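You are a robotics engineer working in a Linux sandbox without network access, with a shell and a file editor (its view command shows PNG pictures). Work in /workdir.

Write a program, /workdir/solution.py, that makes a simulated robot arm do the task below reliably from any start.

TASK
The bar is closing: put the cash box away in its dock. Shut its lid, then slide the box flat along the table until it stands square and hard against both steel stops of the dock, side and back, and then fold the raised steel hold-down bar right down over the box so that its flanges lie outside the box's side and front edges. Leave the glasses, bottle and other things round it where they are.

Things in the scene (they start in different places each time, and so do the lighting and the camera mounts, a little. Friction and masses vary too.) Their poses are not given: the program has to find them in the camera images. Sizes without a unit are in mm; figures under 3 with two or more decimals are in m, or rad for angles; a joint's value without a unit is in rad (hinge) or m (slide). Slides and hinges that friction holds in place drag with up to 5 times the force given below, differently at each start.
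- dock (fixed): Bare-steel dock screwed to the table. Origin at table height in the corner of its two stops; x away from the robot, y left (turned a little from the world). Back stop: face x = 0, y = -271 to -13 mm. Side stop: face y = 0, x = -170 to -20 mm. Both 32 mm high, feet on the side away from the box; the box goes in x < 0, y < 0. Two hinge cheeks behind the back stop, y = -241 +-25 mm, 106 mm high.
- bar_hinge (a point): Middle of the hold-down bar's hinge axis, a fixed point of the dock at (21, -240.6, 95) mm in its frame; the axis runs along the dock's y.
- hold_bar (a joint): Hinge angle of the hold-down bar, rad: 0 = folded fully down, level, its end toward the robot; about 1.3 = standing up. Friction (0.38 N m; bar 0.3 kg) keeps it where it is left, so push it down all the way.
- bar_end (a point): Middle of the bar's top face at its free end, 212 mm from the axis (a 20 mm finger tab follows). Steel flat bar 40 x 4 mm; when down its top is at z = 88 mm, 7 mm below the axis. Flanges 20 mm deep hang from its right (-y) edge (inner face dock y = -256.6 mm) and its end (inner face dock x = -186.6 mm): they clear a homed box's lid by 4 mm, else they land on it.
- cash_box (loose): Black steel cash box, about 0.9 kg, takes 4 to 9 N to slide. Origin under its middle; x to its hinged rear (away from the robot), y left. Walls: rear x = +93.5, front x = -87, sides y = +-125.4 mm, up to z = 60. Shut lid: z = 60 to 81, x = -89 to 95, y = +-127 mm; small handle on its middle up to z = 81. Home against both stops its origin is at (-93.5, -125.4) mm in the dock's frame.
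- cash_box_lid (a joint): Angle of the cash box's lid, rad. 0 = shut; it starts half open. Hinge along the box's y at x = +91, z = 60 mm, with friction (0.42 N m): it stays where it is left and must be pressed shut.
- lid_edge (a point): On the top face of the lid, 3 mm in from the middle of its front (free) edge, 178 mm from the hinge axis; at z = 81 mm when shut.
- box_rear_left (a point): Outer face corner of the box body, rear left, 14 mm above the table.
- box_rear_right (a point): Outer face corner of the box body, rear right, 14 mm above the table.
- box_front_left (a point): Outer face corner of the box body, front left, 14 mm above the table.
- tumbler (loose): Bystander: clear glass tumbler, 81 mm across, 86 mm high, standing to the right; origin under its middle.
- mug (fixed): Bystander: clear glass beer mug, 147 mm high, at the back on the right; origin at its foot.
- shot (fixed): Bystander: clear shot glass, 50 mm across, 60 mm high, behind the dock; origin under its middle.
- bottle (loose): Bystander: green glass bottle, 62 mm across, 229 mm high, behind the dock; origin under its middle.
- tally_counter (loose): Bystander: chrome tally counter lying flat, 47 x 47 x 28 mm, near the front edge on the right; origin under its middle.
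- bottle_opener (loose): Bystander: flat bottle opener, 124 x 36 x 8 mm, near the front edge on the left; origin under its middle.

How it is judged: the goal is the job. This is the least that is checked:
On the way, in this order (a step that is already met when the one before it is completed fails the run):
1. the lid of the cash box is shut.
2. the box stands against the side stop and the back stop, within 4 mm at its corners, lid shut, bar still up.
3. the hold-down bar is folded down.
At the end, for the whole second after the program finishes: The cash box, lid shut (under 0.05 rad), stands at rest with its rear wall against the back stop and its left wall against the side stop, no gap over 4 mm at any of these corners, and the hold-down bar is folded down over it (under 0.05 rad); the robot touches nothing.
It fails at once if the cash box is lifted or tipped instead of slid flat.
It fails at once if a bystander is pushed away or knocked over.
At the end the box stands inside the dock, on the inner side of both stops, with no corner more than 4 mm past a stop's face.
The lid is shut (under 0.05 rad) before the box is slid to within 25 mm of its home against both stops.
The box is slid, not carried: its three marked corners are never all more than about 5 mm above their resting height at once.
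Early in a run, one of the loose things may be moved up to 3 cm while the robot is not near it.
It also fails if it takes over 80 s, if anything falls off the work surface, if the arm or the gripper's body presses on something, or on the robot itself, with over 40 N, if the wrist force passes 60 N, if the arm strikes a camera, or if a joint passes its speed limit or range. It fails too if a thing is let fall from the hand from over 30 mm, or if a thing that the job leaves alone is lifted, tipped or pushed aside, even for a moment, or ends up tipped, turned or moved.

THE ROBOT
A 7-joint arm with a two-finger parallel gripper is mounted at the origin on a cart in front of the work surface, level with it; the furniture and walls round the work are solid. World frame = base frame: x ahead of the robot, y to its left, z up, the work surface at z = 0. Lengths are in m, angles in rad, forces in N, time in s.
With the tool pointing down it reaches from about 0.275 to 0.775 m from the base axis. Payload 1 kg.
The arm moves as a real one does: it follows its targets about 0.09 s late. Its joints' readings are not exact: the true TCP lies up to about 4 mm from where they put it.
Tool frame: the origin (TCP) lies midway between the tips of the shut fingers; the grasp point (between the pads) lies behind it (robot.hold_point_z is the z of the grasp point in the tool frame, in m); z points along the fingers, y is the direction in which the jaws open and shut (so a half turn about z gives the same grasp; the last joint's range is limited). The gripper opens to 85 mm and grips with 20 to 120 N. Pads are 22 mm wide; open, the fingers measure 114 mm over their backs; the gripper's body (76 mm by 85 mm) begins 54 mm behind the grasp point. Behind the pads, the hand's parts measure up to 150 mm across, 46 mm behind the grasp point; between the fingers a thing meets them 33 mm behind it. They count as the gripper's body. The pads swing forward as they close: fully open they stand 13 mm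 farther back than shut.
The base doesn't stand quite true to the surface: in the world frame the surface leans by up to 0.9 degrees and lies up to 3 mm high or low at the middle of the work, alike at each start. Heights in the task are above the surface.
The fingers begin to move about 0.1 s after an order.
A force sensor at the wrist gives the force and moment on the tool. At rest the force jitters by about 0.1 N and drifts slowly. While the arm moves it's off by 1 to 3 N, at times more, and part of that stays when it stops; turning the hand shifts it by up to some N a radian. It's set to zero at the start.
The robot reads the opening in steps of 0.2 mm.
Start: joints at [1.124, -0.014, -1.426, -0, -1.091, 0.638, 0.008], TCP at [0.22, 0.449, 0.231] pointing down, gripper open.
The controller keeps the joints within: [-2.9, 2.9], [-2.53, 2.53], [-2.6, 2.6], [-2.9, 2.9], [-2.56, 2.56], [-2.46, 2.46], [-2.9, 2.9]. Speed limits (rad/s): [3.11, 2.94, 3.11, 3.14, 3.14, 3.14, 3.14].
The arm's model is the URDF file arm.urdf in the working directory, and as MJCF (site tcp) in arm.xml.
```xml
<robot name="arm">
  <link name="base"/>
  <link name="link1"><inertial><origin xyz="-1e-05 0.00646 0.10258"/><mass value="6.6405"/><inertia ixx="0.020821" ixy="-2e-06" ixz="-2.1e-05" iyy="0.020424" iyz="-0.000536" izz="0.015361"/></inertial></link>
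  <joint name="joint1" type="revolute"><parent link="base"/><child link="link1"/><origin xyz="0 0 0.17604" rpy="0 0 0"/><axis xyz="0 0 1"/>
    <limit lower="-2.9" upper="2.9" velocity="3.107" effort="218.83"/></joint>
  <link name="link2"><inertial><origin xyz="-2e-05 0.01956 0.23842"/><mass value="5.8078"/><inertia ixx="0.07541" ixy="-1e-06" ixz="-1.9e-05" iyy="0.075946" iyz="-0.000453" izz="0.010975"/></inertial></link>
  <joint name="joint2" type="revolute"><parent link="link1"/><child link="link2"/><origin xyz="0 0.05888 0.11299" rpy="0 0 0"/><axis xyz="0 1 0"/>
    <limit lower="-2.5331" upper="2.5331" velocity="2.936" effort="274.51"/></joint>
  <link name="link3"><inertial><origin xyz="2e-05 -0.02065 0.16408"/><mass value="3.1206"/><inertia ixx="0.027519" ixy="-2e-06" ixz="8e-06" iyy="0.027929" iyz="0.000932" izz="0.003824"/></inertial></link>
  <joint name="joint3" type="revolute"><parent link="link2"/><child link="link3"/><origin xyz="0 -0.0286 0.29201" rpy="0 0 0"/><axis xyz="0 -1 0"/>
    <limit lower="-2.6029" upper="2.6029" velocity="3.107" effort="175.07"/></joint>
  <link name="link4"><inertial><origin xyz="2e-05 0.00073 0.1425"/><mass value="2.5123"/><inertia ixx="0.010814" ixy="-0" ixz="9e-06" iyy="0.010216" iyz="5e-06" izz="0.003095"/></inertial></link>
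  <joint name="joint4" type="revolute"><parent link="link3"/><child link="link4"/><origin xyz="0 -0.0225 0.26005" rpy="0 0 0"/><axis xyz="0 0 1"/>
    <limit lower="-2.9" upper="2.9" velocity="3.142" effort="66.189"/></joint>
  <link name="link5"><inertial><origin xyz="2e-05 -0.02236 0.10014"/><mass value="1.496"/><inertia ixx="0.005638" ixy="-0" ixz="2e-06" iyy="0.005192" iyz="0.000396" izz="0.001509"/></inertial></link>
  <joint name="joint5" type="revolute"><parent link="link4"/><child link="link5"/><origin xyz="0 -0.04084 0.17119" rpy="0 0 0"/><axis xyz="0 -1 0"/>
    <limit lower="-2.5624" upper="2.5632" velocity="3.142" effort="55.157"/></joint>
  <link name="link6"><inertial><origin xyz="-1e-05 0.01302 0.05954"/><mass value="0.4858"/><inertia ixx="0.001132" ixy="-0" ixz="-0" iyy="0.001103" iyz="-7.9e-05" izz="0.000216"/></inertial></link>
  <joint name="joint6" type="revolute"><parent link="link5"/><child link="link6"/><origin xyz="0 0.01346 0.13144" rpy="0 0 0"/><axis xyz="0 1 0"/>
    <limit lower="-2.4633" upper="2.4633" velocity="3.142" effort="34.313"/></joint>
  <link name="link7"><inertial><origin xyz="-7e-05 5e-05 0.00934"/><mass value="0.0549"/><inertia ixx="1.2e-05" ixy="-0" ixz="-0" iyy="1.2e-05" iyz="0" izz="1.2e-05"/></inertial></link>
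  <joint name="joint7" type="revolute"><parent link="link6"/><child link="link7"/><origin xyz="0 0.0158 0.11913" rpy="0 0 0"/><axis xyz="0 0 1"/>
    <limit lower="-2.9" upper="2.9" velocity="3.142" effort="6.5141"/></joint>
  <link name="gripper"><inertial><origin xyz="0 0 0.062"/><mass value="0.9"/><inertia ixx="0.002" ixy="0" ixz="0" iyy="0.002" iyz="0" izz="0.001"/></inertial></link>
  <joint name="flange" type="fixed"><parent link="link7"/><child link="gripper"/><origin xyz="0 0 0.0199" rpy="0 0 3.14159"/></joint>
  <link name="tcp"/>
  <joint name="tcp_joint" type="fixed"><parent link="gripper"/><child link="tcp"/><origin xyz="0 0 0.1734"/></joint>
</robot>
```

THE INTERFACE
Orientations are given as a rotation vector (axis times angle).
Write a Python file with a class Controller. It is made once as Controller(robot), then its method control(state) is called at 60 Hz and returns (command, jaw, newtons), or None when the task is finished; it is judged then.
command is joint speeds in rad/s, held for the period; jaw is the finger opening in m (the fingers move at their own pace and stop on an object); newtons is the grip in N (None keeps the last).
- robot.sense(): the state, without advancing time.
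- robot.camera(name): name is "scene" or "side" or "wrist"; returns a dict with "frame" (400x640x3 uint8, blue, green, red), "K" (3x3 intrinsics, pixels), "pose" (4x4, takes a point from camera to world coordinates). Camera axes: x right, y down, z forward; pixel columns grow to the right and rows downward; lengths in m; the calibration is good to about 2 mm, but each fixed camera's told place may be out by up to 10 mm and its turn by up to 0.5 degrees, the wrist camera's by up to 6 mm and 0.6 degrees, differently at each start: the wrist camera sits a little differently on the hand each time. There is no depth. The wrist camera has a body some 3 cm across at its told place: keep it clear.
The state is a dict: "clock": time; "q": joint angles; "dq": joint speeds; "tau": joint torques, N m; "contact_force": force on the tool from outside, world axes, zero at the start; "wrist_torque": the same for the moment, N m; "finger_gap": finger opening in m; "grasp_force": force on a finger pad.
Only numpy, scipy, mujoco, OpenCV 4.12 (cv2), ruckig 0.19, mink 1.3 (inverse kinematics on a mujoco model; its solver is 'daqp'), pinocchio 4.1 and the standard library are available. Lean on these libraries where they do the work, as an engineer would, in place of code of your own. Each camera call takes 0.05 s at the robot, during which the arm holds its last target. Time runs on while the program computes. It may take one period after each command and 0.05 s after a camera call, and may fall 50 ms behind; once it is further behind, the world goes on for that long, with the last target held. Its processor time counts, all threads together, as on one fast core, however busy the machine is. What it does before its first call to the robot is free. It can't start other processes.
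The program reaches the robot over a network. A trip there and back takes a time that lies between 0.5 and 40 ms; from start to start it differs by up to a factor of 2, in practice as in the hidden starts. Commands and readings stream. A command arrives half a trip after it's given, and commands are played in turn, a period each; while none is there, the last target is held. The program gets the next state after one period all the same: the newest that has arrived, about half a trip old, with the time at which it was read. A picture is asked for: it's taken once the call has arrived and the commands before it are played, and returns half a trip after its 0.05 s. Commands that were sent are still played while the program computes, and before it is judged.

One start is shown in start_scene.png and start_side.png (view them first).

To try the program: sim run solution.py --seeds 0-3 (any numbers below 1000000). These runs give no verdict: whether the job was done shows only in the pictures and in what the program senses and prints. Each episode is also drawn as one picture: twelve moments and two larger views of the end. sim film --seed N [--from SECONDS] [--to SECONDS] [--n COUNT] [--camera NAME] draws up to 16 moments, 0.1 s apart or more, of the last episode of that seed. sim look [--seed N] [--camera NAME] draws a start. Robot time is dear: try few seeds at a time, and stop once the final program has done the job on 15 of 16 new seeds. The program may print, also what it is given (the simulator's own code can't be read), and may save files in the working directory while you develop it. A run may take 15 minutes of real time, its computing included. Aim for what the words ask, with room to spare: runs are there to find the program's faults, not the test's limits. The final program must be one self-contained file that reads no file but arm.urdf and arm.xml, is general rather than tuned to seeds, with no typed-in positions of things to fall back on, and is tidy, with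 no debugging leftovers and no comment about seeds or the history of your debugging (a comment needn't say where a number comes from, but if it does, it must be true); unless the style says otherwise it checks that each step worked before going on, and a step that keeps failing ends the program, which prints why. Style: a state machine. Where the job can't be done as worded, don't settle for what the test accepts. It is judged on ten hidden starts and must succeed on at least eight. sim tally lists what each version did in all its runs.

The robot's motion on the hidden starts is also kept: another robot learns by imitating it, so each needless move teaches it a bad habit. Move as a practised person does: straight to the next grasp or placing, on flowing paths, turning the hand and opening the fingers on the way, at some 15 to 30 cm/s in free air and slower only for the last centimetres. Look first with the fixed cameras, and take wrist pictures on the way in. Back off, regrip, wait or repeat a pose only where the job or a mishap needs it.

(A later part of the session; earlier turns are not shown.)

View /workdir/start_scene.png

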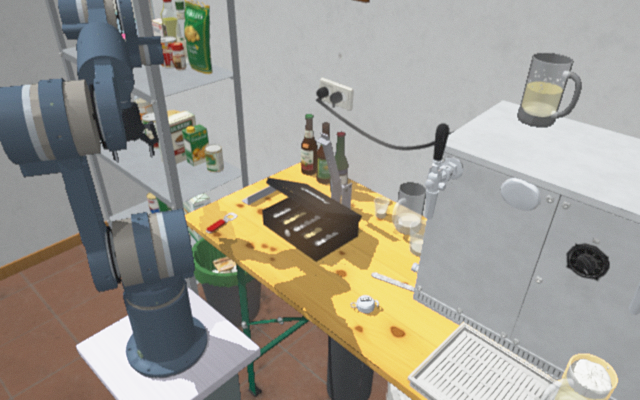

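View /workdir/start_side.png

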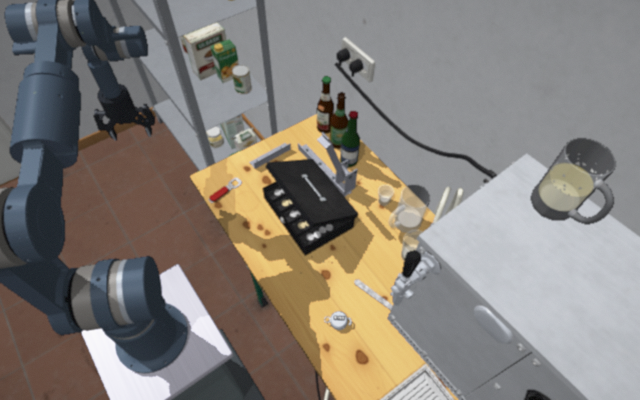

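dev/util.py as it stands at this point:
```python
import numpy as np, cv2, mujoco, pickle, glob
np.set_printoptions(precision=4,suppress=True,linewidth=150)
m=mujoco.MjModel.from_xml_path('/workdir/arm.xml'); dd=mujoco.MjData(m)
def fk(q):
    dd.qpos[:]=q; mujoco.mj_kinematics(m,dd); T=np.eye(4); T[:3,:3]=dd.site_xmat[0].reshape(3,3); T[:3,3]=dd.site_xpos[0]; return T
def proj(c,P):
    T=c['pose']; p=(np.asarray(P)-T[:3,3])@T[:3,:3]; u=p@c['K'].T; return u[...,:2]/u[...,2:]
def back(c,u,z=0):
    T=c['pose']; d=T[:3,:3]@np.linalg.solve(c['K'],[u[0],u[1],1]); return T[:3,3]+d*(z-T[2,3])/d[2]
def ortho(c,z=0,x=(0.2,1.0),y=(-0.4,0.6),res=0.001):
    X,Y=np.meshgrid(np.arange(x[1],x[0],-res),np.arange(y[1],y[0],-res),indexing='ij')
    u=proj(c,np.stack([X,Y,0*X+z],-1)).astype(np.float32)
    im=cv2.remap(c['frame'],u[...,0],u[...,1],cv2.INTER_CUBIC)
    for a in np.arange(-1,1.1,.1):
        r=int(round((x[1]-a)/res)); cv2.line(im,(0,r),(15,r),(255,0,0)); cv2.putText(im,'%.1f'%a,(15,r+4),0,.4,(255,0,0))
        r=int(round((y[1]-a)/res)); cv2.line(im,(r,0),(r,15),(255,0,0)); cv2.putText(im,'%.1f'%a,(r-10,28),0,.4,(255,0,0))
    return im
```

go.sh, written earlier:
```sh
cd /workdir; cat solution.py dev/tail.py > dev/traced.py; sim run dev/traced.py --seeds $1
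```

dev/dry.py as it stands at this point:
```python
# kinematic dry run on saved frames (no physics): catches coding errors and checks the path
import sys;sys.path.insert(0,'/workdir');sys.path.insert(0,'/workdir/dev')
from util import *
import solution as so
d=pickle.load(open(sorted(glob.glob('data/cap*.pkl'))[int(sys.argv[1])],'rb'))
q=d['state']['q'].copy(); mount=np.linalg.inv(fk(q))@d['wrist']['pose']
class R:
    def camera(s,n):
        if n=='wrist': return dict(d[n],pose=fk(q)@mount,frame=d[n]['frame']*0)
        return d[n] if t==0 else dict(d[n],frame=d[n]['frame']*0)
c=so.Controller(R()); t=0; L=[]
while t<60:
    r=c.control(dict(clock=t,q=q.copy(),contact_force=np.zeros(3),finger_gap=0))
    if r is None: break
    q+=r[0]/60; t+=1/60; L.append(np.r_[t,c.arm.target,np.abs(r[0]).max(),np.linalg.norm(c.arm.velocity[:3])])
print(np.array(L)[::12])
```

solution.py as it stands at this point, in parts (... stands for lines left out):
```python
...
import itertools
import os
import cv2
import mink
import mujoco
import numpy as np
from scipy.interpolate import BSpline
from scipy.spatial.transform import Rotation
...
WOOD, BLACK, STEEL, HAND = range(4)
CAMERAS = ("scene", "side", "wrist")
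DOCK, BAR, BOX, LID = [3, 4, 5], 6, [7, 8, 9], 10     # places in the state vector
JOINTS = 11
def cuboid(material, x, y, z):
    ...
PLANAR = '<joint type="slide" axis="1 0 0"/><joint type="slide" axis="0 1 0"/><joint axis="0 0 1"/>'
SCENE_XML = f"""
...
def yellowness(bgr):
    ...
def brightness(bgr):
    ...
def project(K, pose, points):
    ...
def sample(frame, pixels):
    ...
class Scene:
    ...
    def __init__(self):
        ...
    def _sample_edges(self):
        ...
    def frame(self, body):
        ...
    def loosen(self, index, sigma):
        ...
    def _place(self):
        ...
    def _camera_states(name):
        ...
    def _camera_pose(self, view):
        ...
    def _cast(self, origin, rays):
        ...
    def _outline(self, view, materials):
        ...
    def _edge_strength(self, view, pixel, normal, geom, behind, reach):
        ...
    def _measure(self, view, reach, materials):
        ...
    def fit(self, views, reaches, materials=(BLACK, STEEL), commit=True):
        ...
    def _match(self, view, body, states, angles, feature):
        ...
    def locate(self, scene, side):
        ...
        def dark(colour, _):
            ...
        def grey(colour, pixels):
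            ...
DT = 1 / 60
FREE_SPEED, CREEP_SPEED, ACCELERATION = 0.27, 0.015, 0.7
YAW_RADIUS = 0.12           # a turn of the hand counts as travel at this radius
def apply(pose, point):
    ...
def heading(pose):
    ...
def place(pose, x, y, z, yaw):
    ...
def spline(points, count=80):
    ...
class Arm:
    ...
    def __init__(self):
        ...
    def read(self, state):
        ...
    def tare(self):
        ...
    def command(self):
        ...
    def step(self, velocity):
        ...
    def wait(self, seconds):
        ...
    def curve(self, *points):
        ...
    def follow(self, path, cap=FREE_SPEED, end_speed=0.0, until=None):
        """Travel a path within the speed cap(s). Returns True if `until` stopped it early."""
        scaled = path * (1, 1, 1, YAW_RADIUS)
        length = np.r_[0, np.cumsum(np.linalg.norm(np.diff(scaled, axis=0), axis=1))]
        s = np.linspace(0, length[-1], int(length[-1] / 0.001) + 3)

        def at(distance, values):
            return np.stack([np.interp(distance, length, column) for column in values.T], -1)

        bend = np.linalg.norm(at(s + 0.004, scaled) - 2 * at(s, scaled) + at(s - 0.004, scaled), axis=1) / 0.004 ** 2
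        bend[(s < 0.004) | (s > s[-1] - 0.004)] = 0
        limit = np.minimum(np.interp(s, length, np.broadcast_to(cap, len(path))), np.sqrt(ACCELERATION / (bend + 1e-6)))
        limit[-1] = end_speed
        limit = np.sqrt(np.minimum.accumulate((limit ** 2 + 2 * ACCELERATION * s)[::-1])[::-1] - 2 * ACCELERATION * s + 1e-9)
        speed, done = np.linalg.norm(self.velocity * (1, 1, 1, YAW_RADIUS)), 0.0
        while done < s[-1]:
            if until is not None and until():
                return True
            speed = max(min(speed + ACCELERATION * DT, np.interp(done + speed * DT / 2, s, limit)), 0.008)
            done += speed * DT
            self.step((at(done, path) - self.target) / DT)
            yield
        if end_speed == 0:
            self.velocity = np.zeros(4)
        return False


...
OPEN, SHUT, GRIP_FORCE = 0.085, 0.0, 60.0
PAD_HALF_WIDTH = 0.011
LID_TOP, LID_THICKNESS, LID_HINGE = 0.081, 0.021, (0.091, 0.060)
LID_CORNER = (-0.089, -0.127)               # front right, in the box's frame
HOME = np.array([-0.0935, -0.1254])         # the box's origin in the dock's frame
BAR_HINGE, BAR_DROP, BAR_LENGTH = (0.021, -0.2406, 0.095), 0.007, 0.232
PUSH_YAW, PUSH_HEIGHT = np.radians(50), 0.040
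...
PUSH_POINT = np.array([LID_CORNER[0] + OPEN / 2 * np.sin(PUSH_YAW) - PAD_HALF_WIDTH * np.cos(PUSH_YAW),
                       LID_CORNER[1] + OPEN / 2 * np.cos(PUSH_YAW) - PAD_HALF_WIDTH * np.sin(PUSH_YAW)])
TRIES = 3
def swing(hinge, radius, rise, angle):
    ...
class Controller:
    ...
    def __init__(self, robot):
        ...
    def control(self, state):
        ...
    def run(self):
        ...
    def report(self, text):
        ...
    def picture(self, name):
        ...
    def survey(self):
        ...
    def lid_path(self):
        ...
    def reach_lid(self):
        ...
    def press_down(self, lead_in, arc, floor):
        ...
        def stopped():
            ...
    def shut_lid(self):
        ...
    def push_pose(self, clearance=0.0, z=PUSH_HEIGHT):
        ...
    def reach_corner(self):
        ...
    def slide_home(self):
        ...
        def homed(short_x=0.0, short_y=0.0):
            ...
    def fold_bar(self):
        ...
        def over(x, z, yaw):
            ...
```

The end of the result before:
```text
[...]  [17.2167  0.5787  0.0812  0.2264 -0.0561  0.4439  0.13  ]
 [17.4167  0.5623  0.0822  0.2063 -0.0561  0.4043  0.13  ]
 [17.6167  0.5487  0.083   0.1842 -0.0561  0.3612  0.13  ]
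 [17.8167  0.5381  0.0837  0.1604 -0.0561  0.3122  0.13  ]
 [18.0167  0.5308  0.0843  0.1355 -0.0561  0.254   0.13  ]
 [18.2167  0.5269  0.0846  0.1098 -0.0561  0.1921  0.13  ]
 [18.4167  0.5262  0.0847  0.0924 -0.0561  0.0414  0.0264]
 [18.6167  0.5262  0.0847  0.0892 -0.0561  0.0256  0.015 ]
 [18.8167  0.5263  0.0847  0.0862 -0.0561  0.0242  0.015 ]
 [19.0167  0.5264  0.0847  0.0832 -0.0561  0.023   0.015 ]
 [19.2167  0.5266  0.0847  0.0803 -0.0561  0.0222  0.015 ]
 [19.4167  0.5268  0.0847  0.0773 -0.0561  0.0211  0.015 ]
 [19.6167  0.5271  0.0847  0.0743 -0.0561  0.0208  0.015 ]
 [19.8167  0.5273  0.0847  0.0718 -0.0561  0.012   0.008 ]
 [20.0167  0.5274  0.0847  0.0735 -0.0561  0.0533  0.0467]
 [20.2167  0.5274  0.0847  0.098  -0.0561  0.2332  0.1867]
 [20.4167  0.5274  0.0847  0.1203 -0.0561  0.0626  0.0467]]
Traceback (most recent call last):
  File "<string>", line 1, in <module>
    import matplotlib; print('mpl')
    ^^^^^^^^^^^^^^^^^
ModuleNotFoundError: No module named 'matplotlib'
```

```bash
cd /workdir; python - <<'E'
s=open('solution.py').read()
s=s.replace("while done < s[-1]:","while done < s[-1] - end_speed * DT:")
open('solution.py','w').write(s)
E
cat > dev/plot.py <<'E'
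import sys;sys.path.insert(0,'/workdir/dev')
from util import *
def chart(t,Y,names,N,H=260,W=1500,lim=None):
    im=np.full((H,W,3),255,np.uint8); lo,hi=lim or (Y.min(),Y.max()); hi+=1e-9
    fx=lambda a:(50+(a-t[0])/(t[-1]-t[0])*(W-60)); fy=lambda a:(H-15-(a-lo)/(hi-lo)*(H-25))
    st=10**np.floor(np.log10((hi-lo)/2)); st*=2 if (hi-lo)/st>10 else 1
    for a in np.arange(np.ceil(lo/st)*st,hi,st): cv2.line(im,(50,int(fy(a))),(W,int(fy(a))),(220,)*3); cv2.putText(im,'%g'%round(a,4),(0,int(fy(a))+4),0,.4,0)
    for a in np.arange(np.ceil(t[0]),t[-1]): cv2.line(im,(int(fx(a)),0),(int(fx(a)),H),(220,)*3); cv2.putText(im,'%d'%a,(int(fx(a)),H-2),0,.4,0)
    for k,c in zip(range(Y.shape[1]),[(0,0,220),(0,160,0),(220,0,0),(0,0,0)]):
        cv2.polylines(im,[np.int32(np.c_[fx(t),fy(Y[:,k])]*16)],False,c,1,cv2.LINE_AA,4)
    cv2.putText(im,names,(60,14),0,.5,0); return im
def load(f):
    L,V,N=pickle.load(open(f,'rb')); return [np.array(a) for a in zip(*L)],V,N
if __name__=='__main__':
    f=sys.argv[1]; (t,tg,P,Fr,F,gap,cpu,q,M),V,N=load(f)
    k=(t>=float(sys.argv[2]))&(t<=float(sys.argv[3])) if len(sys.argv)>2 else t>=0
    p=P[:,:3,3]; v=np.zeros_like(p); v[2:-2]=(p[4:]-p[:-4])/(t[4:]-t[:-4]+1e-9)[:,None]
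    cv2.imwrite('pics/plot.png',np.vstack([chart(t[k],F[k],'force xyz (rgb)',N,330),chart(t[k],np.c_[v,np.linalg.norm(v,axis=1)][k],'velocity',N),chart(t[k],(tg[:,:3]-p)[k]*1e3,'target-measured mm',N,lim=(-8,8)),chart(t[k],np.c_[gap*1e3,cpu*1e3,p[:,2]*1e3][k],'jaw, cpu ms, z',N,200,lim=(0,120))]))
E
bash dev/go.sh 2; python dev/plot.py $(ls data/run_*|tail -1)
```

View /workdir/pics/plot.png

```text
seed 2: ran (16.96 s, 0.11 s of it while the program computed)
  peaks (forces smoothed over 0.04 s; joint_speed as a share of its limit): {'wrist_N': 29.01, 'joint_speed': 0.27}
  printed:
      0.0 s  survey
          fit ['scene', 'side'] 43ms [0.97 0.88] dock [ 0.7021  0.3163 -0.056   1.3364] box [ 0.5566  0.1023 -0.1498  0.5347] gap [39.8 96.4] -0.094
      0.3 s  reach_lid
          fit ['wrist'] 19ms [0.87 0.9 ] dock [ 0.6901  0.289  -0.0689  1.3505] box [ 0.544   0.077  -0.1586  0.5323] gap [37.7 96.2] -0.090
      1.9 s  shut_lid
      3.9 s  lid height 0.0039
          fit ['side', 'wrist'] 36ms [0.88 0.96] dock [ 0.6888  0.2894 -0.0676  1.3469] box [ 0.5485  0.0774 -0.1868 -0.0749] gap [32.2 95.6] -0.119
      3.9 s  reach_corner
      5.6 s  slide_home
      9.5 s  gap [-0.0033554  -0.00248061]
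          fit ['side', 'scene'] 24ms [0.93 0.66] dock [ 0.6888  0.2897 -0.0674  1.3472] box [ 0.5866  0.1718 -0.0706 -0.0304] gap [ 0.6 -0.9] -0.003
      9.6 s  fold_bar
     14.9 s  bar height 0.0037
          fit ['side', 'wrist'] 20ms [0.91 0.94] dock [ 0.6886  0.2895 -0.0677  0.0037] box [ 0.5856  0.1711 -0.0684 -0.0298] gap [ 1.3 -0.3] -0.001
          log data/run_1799222643430262113.pkl
seed 2 drawn, picture: /workdir/pics/film_16_2.png
1 run
```

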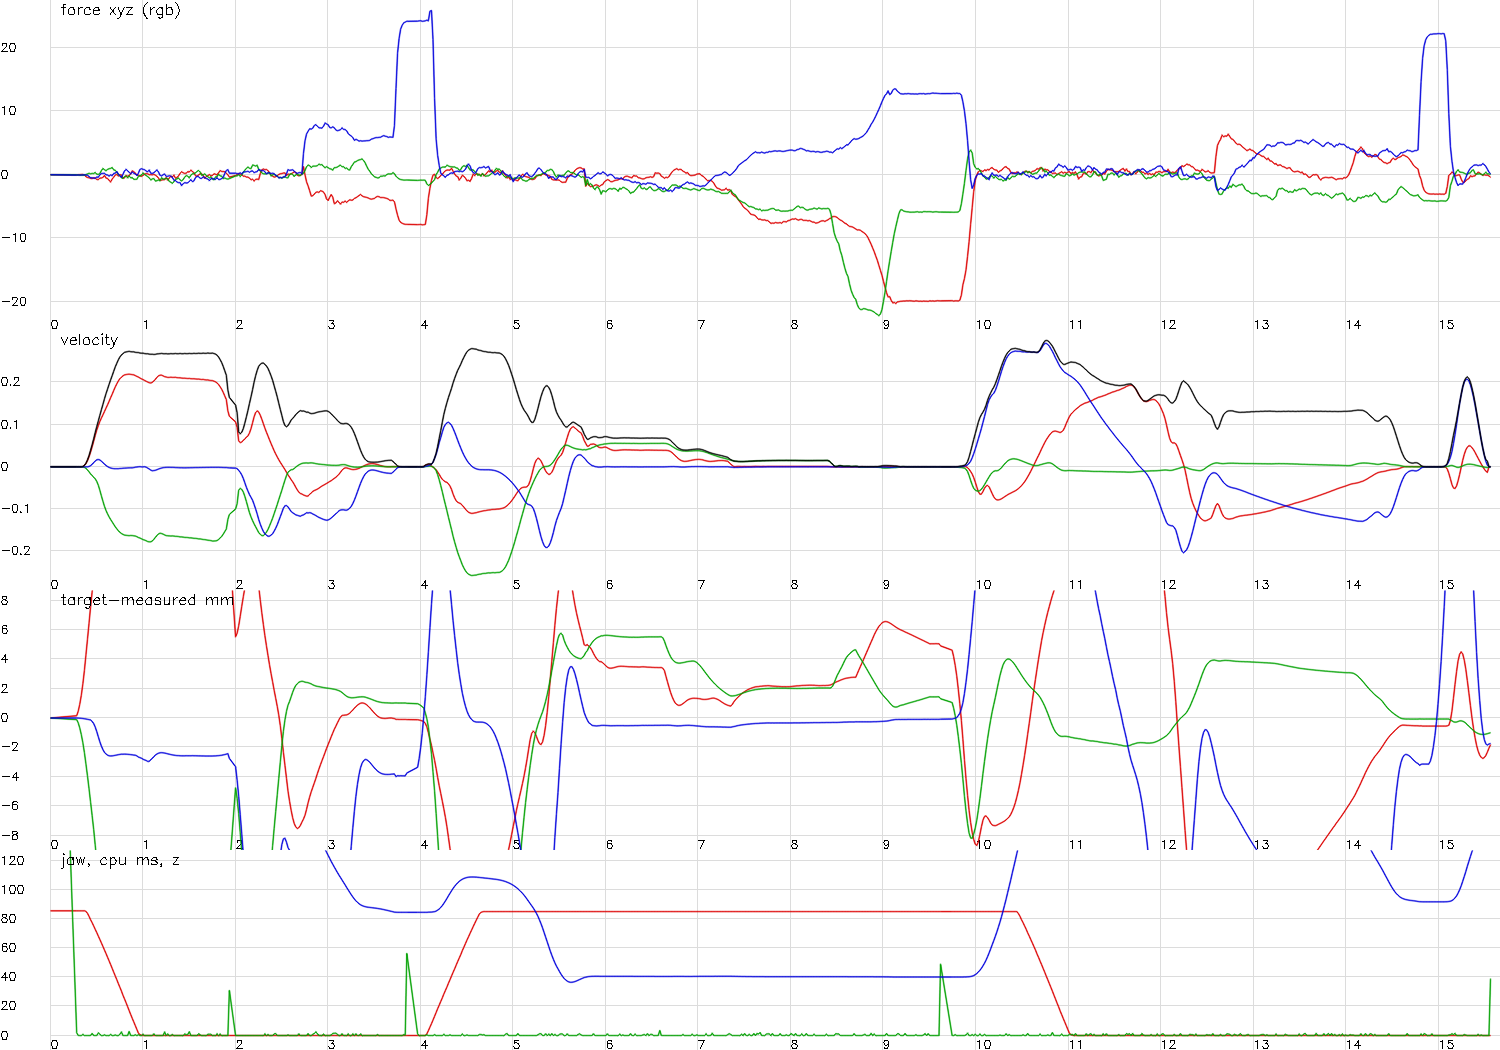

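View /workdir/pics/film_16_2.png

```bash
cd /workdir; cat > dev/views.py <<'E'
import sys;sys.path.insert(0,'/workdir');sys.path.insert(0,'/workdir/dev')
from plot import *
import solution as so
def draw(S,v,k=3):
    im=cv2.resize(v['frame'],None,fx=k,fy=k,interpolation=cv2.INTER_CUBIC)
    p,px,n,g,b=S._outline(v,(1,2)); off=S._measure(v,3,(1,2))[0]
    for u,o in zip(px,off): cv2.circle(im,tuple(np.int32(((u+.5)*k-.5)*16)),18,(0,220,0) if abs(o)<1.5 else (0,0,255),-1,cv2.LINE_AA,4)
    return im
if __name__=='__main__':
    _,V,N=load(sys.argv[1]); S=so.Scene(); I=[]
    for e in V[2:]:
        S.x=e['x'].copy()
        for v in e['views']:
            I.append(cv2.resize(draw(S,v,1) if 0 else draw(S,v,2),(800,500),interpolation=cv2.INTER_AREA) if v['name']=='wrist' else draw(S,v,3)[270:770,550:1350])
    while len(I)%2: I.append(I[0]*0)
    cv2.imwrite('pics/o.png',np.vstack([np.hstack(I[i:i+2]) for i in range(0,len(I),2)]))
E
python dev/views.py $(ls data/run_*|tail -1)
```

View /workdir/pics/o.png

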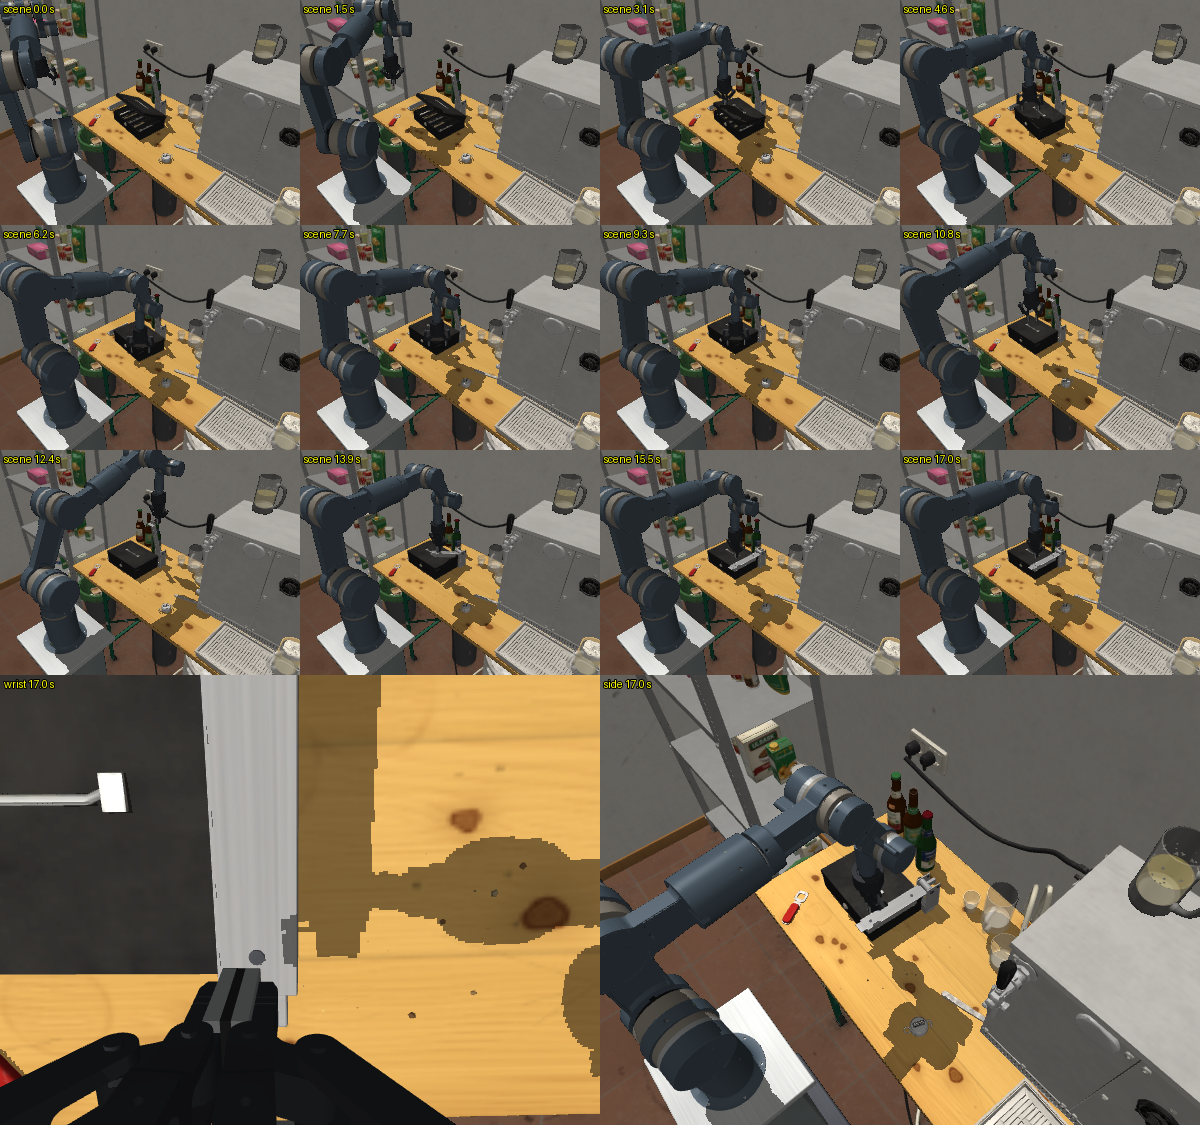

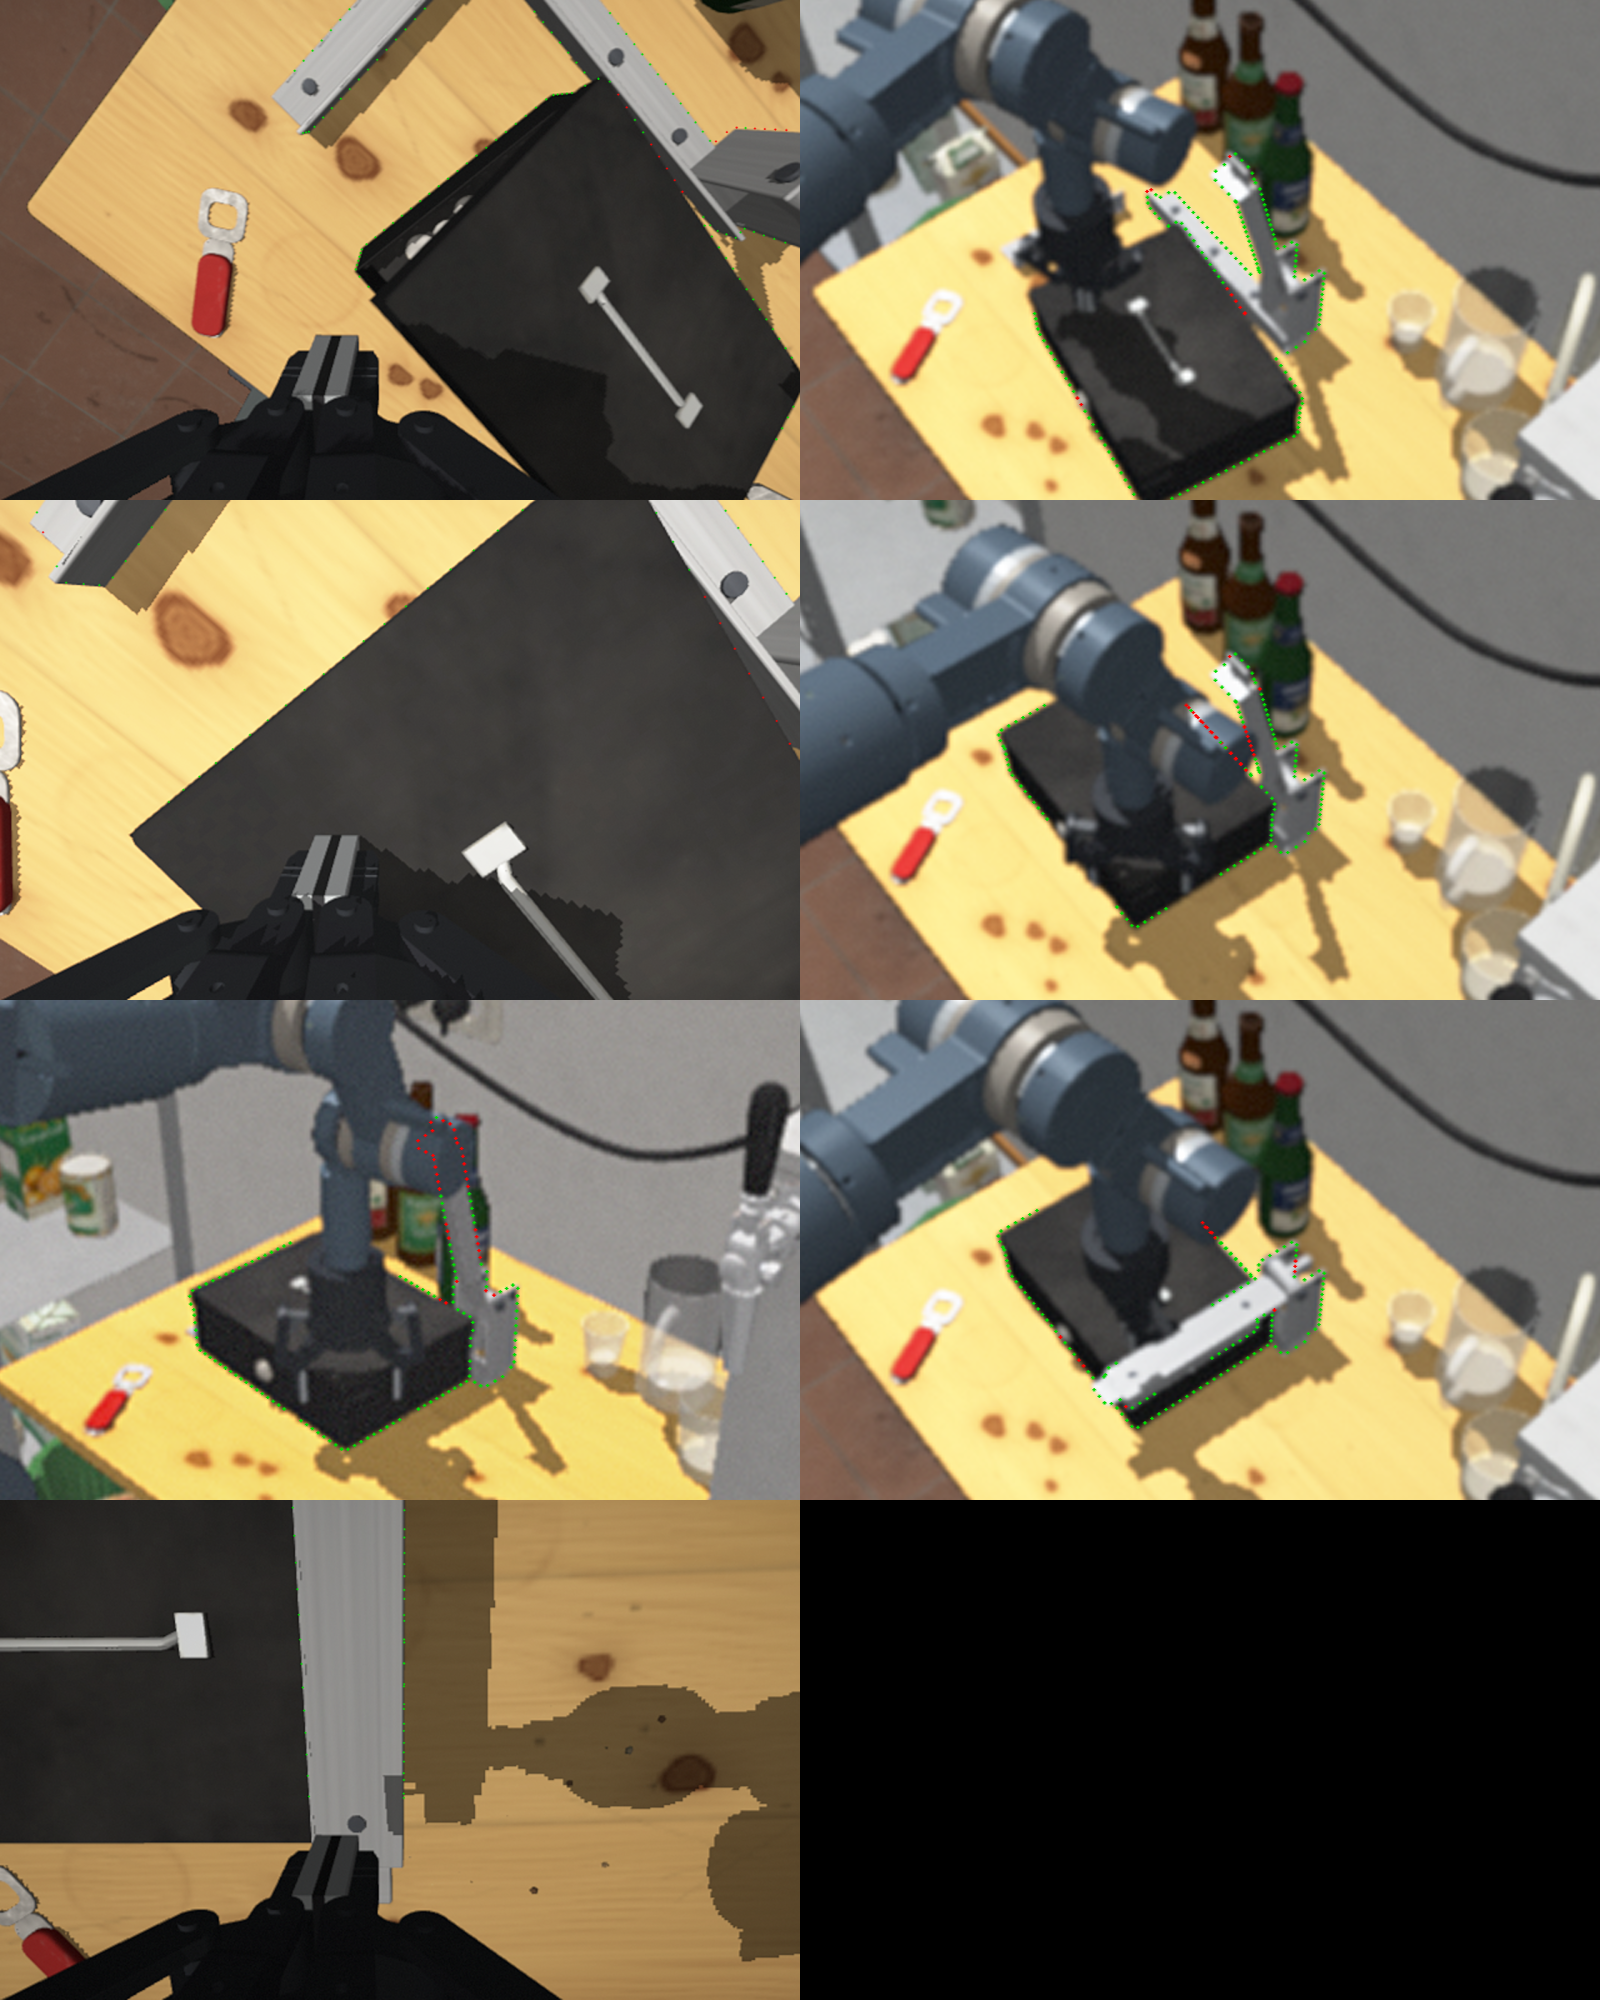

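```bash
cd /workdir; cat > dev/tri.py <<'E'
from plot import *
_,V,N=load(sorted(glob.glob('data/run_*'))[0])
sc,sd=V[1]['views']
z=lambda a:cv2.resize(a,None,fx=5,fy=5,interpolation=cv2.INTER_CUBIC)
a=V[4]['views']
cv2.imwrite('pics/o.png',np.vstack([np.hstack([z(sc['frame'][110:280,340:500]),z(sd['frame'][190:360,340:500])]),np.hstack([z(a[1]['frame'][80:250,240:400]),z(a[0]['frame'][80:250,200:360])])]))
print(a[0]['hand'])
E
python dev/tri.py
```

View /workdir/pics/o.png

```text
[[ 0.6917  0.722  -0.0169  0.515 ]
 [ 0.722  -0.6918 -0.0079  0.0678]
 [-0.0174 -0.0067 -0.9998  0.0401]
 [ 0.      0.      0.      1.    ]]
```

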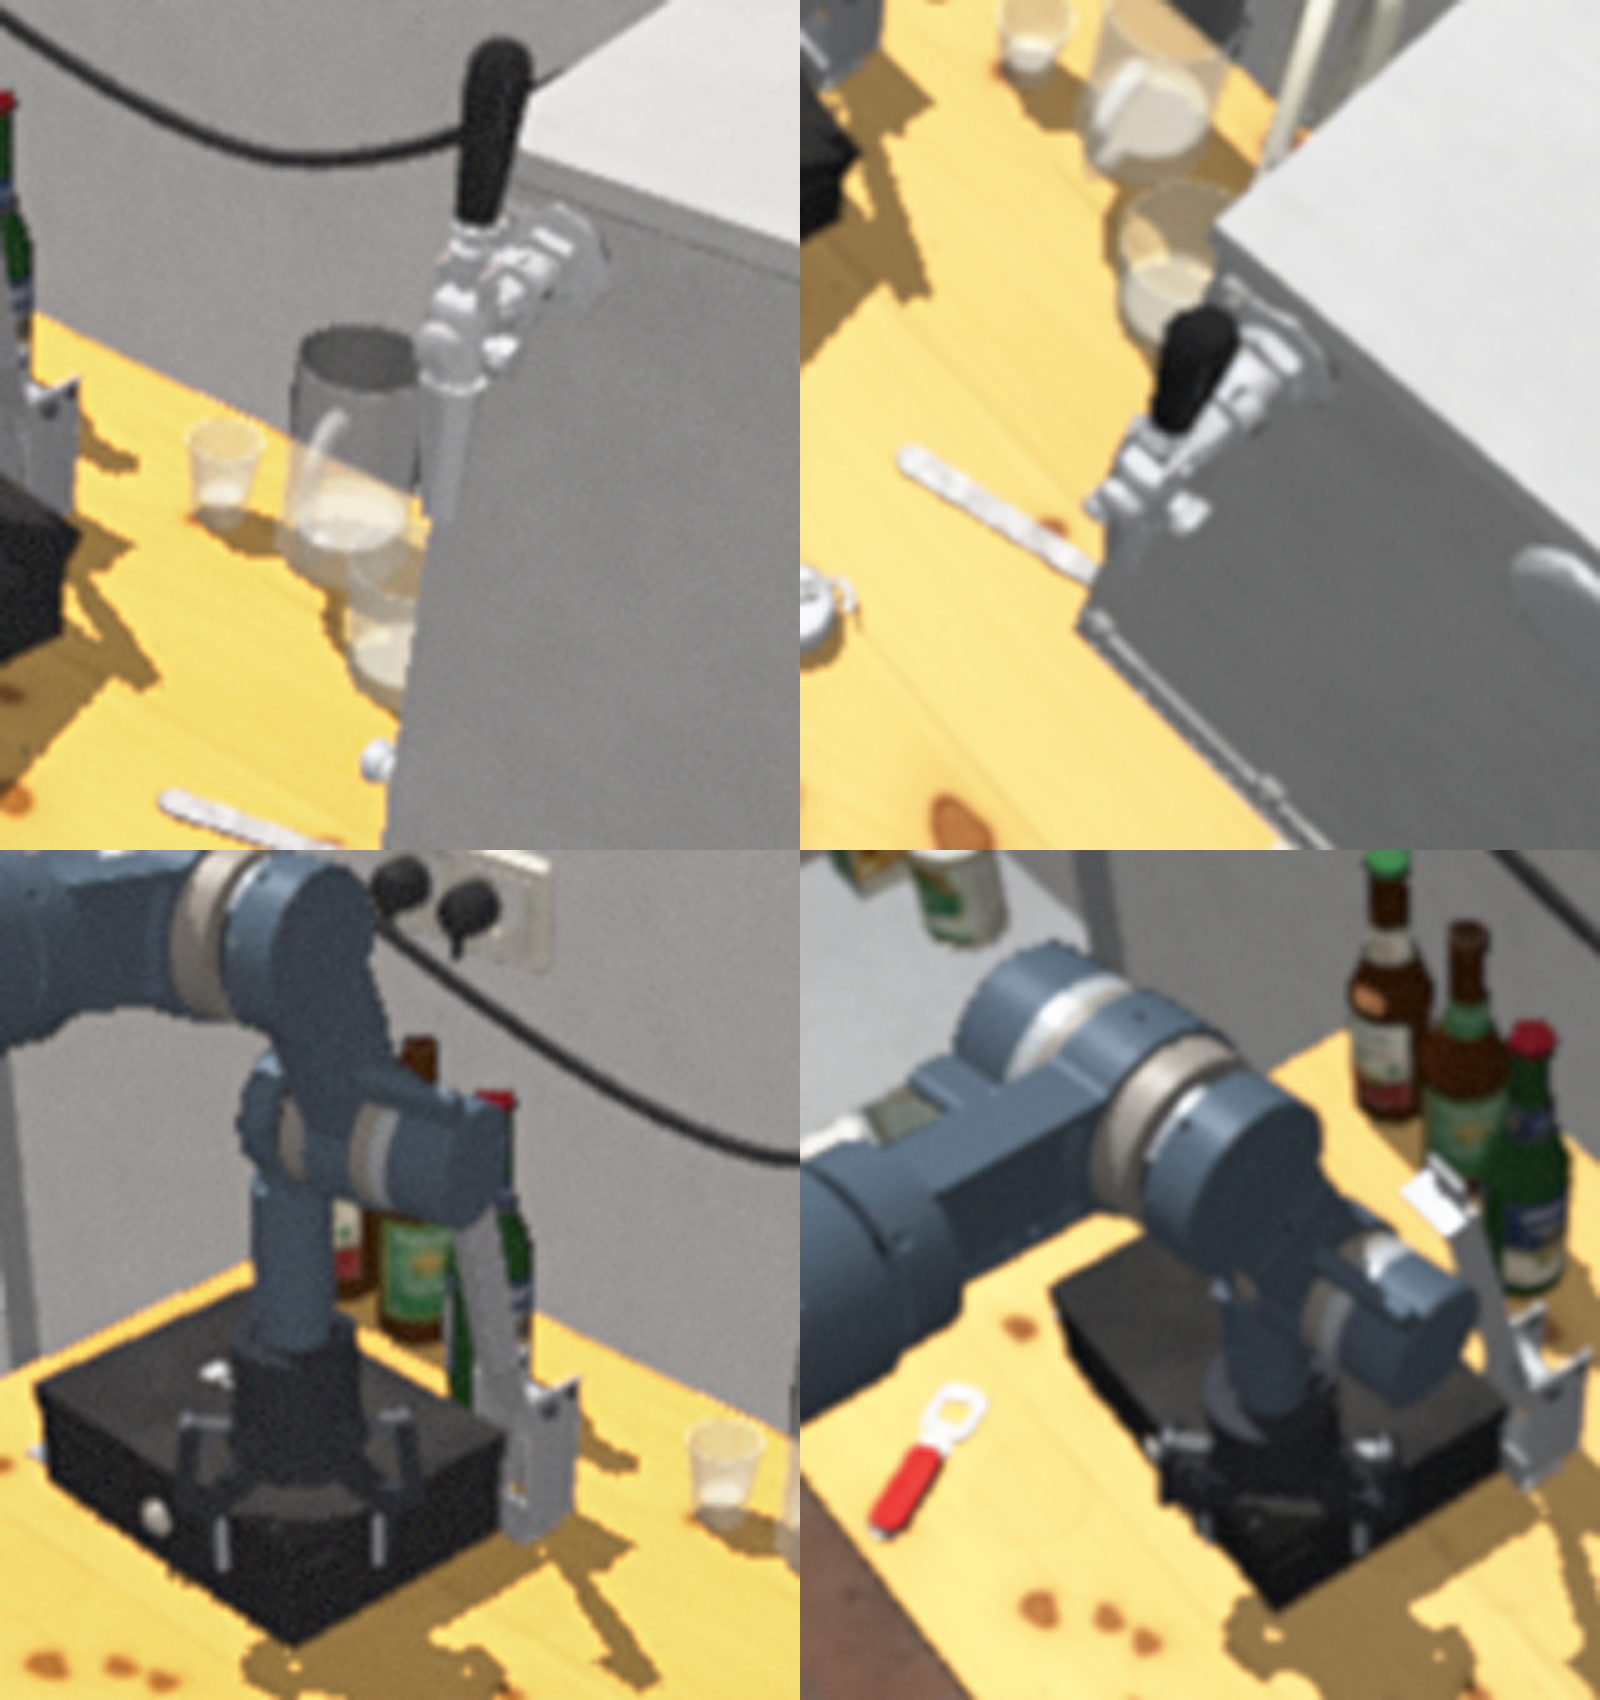

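```bash
cd /workdir; cat > dev/tri2.py <<'E'
from views import *
_,V,N=load(sorted(glob.glob('data/run_*'))[0])
S=so.Scene(); S.x=V[-1]['x']
cams=[dict(v,pose=S._camera_pose(v)) for v in V[1]['views']]
def tri(*u):
    Ps=[c['K']@np.linalg.inv(c['pose'])[:3] for c in cams]
    X=cv2.triangulatePoints(*Ps,*[np.array(a,float) for a in u]); X=X[:3,0]/X[3,0]; return X,[np.round(proj(c,X)-a,1) for c,a in zip(cams,u)]
print('tap top',tri((440,119),(421,256)));print('tap ball',tri((428,178),(402,291)));print('cooler',tri((444,138),(423,234)),back(cams[1],(395,315)))
print('housing end',tri((337,144),(327,179)),'j5 end',tri((305,97),(293,143)))
print('bottle top',tri((339,130),(346.5,117)))
E
python dev/tri2.py
```

```text
tap top (array([ 0.4624, -0.3801,  0.5483]), [array([-0.1, -0. ]), array([0.1, 0. ])])
tap ball (array([ 0.443 , -0.3815,  0.427 ]), [array([-0.9, -0.1]), array([1.1, 0.3])])
cooler (array([ 0.5461, -0.342 ,  0.4646]), [array([-4.1, -0.5]), array([5.5, 1.7])]) [ 0.5421 -0.338   0.    ]
housing end (array([ 0.5427, -0.0517,  0.3473]), [array([-1. , -0.2]), array([1.4, 0.4])]) j5 end (array([0.4867, 0.0015, 0.4779]), [array([0., 0.]), array([-0., -0.])])
bottle top (array([0.7971, 0.1573, 0.2243]), [array([-0.3, -0.1]), array([0.3, 0.1])])
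```

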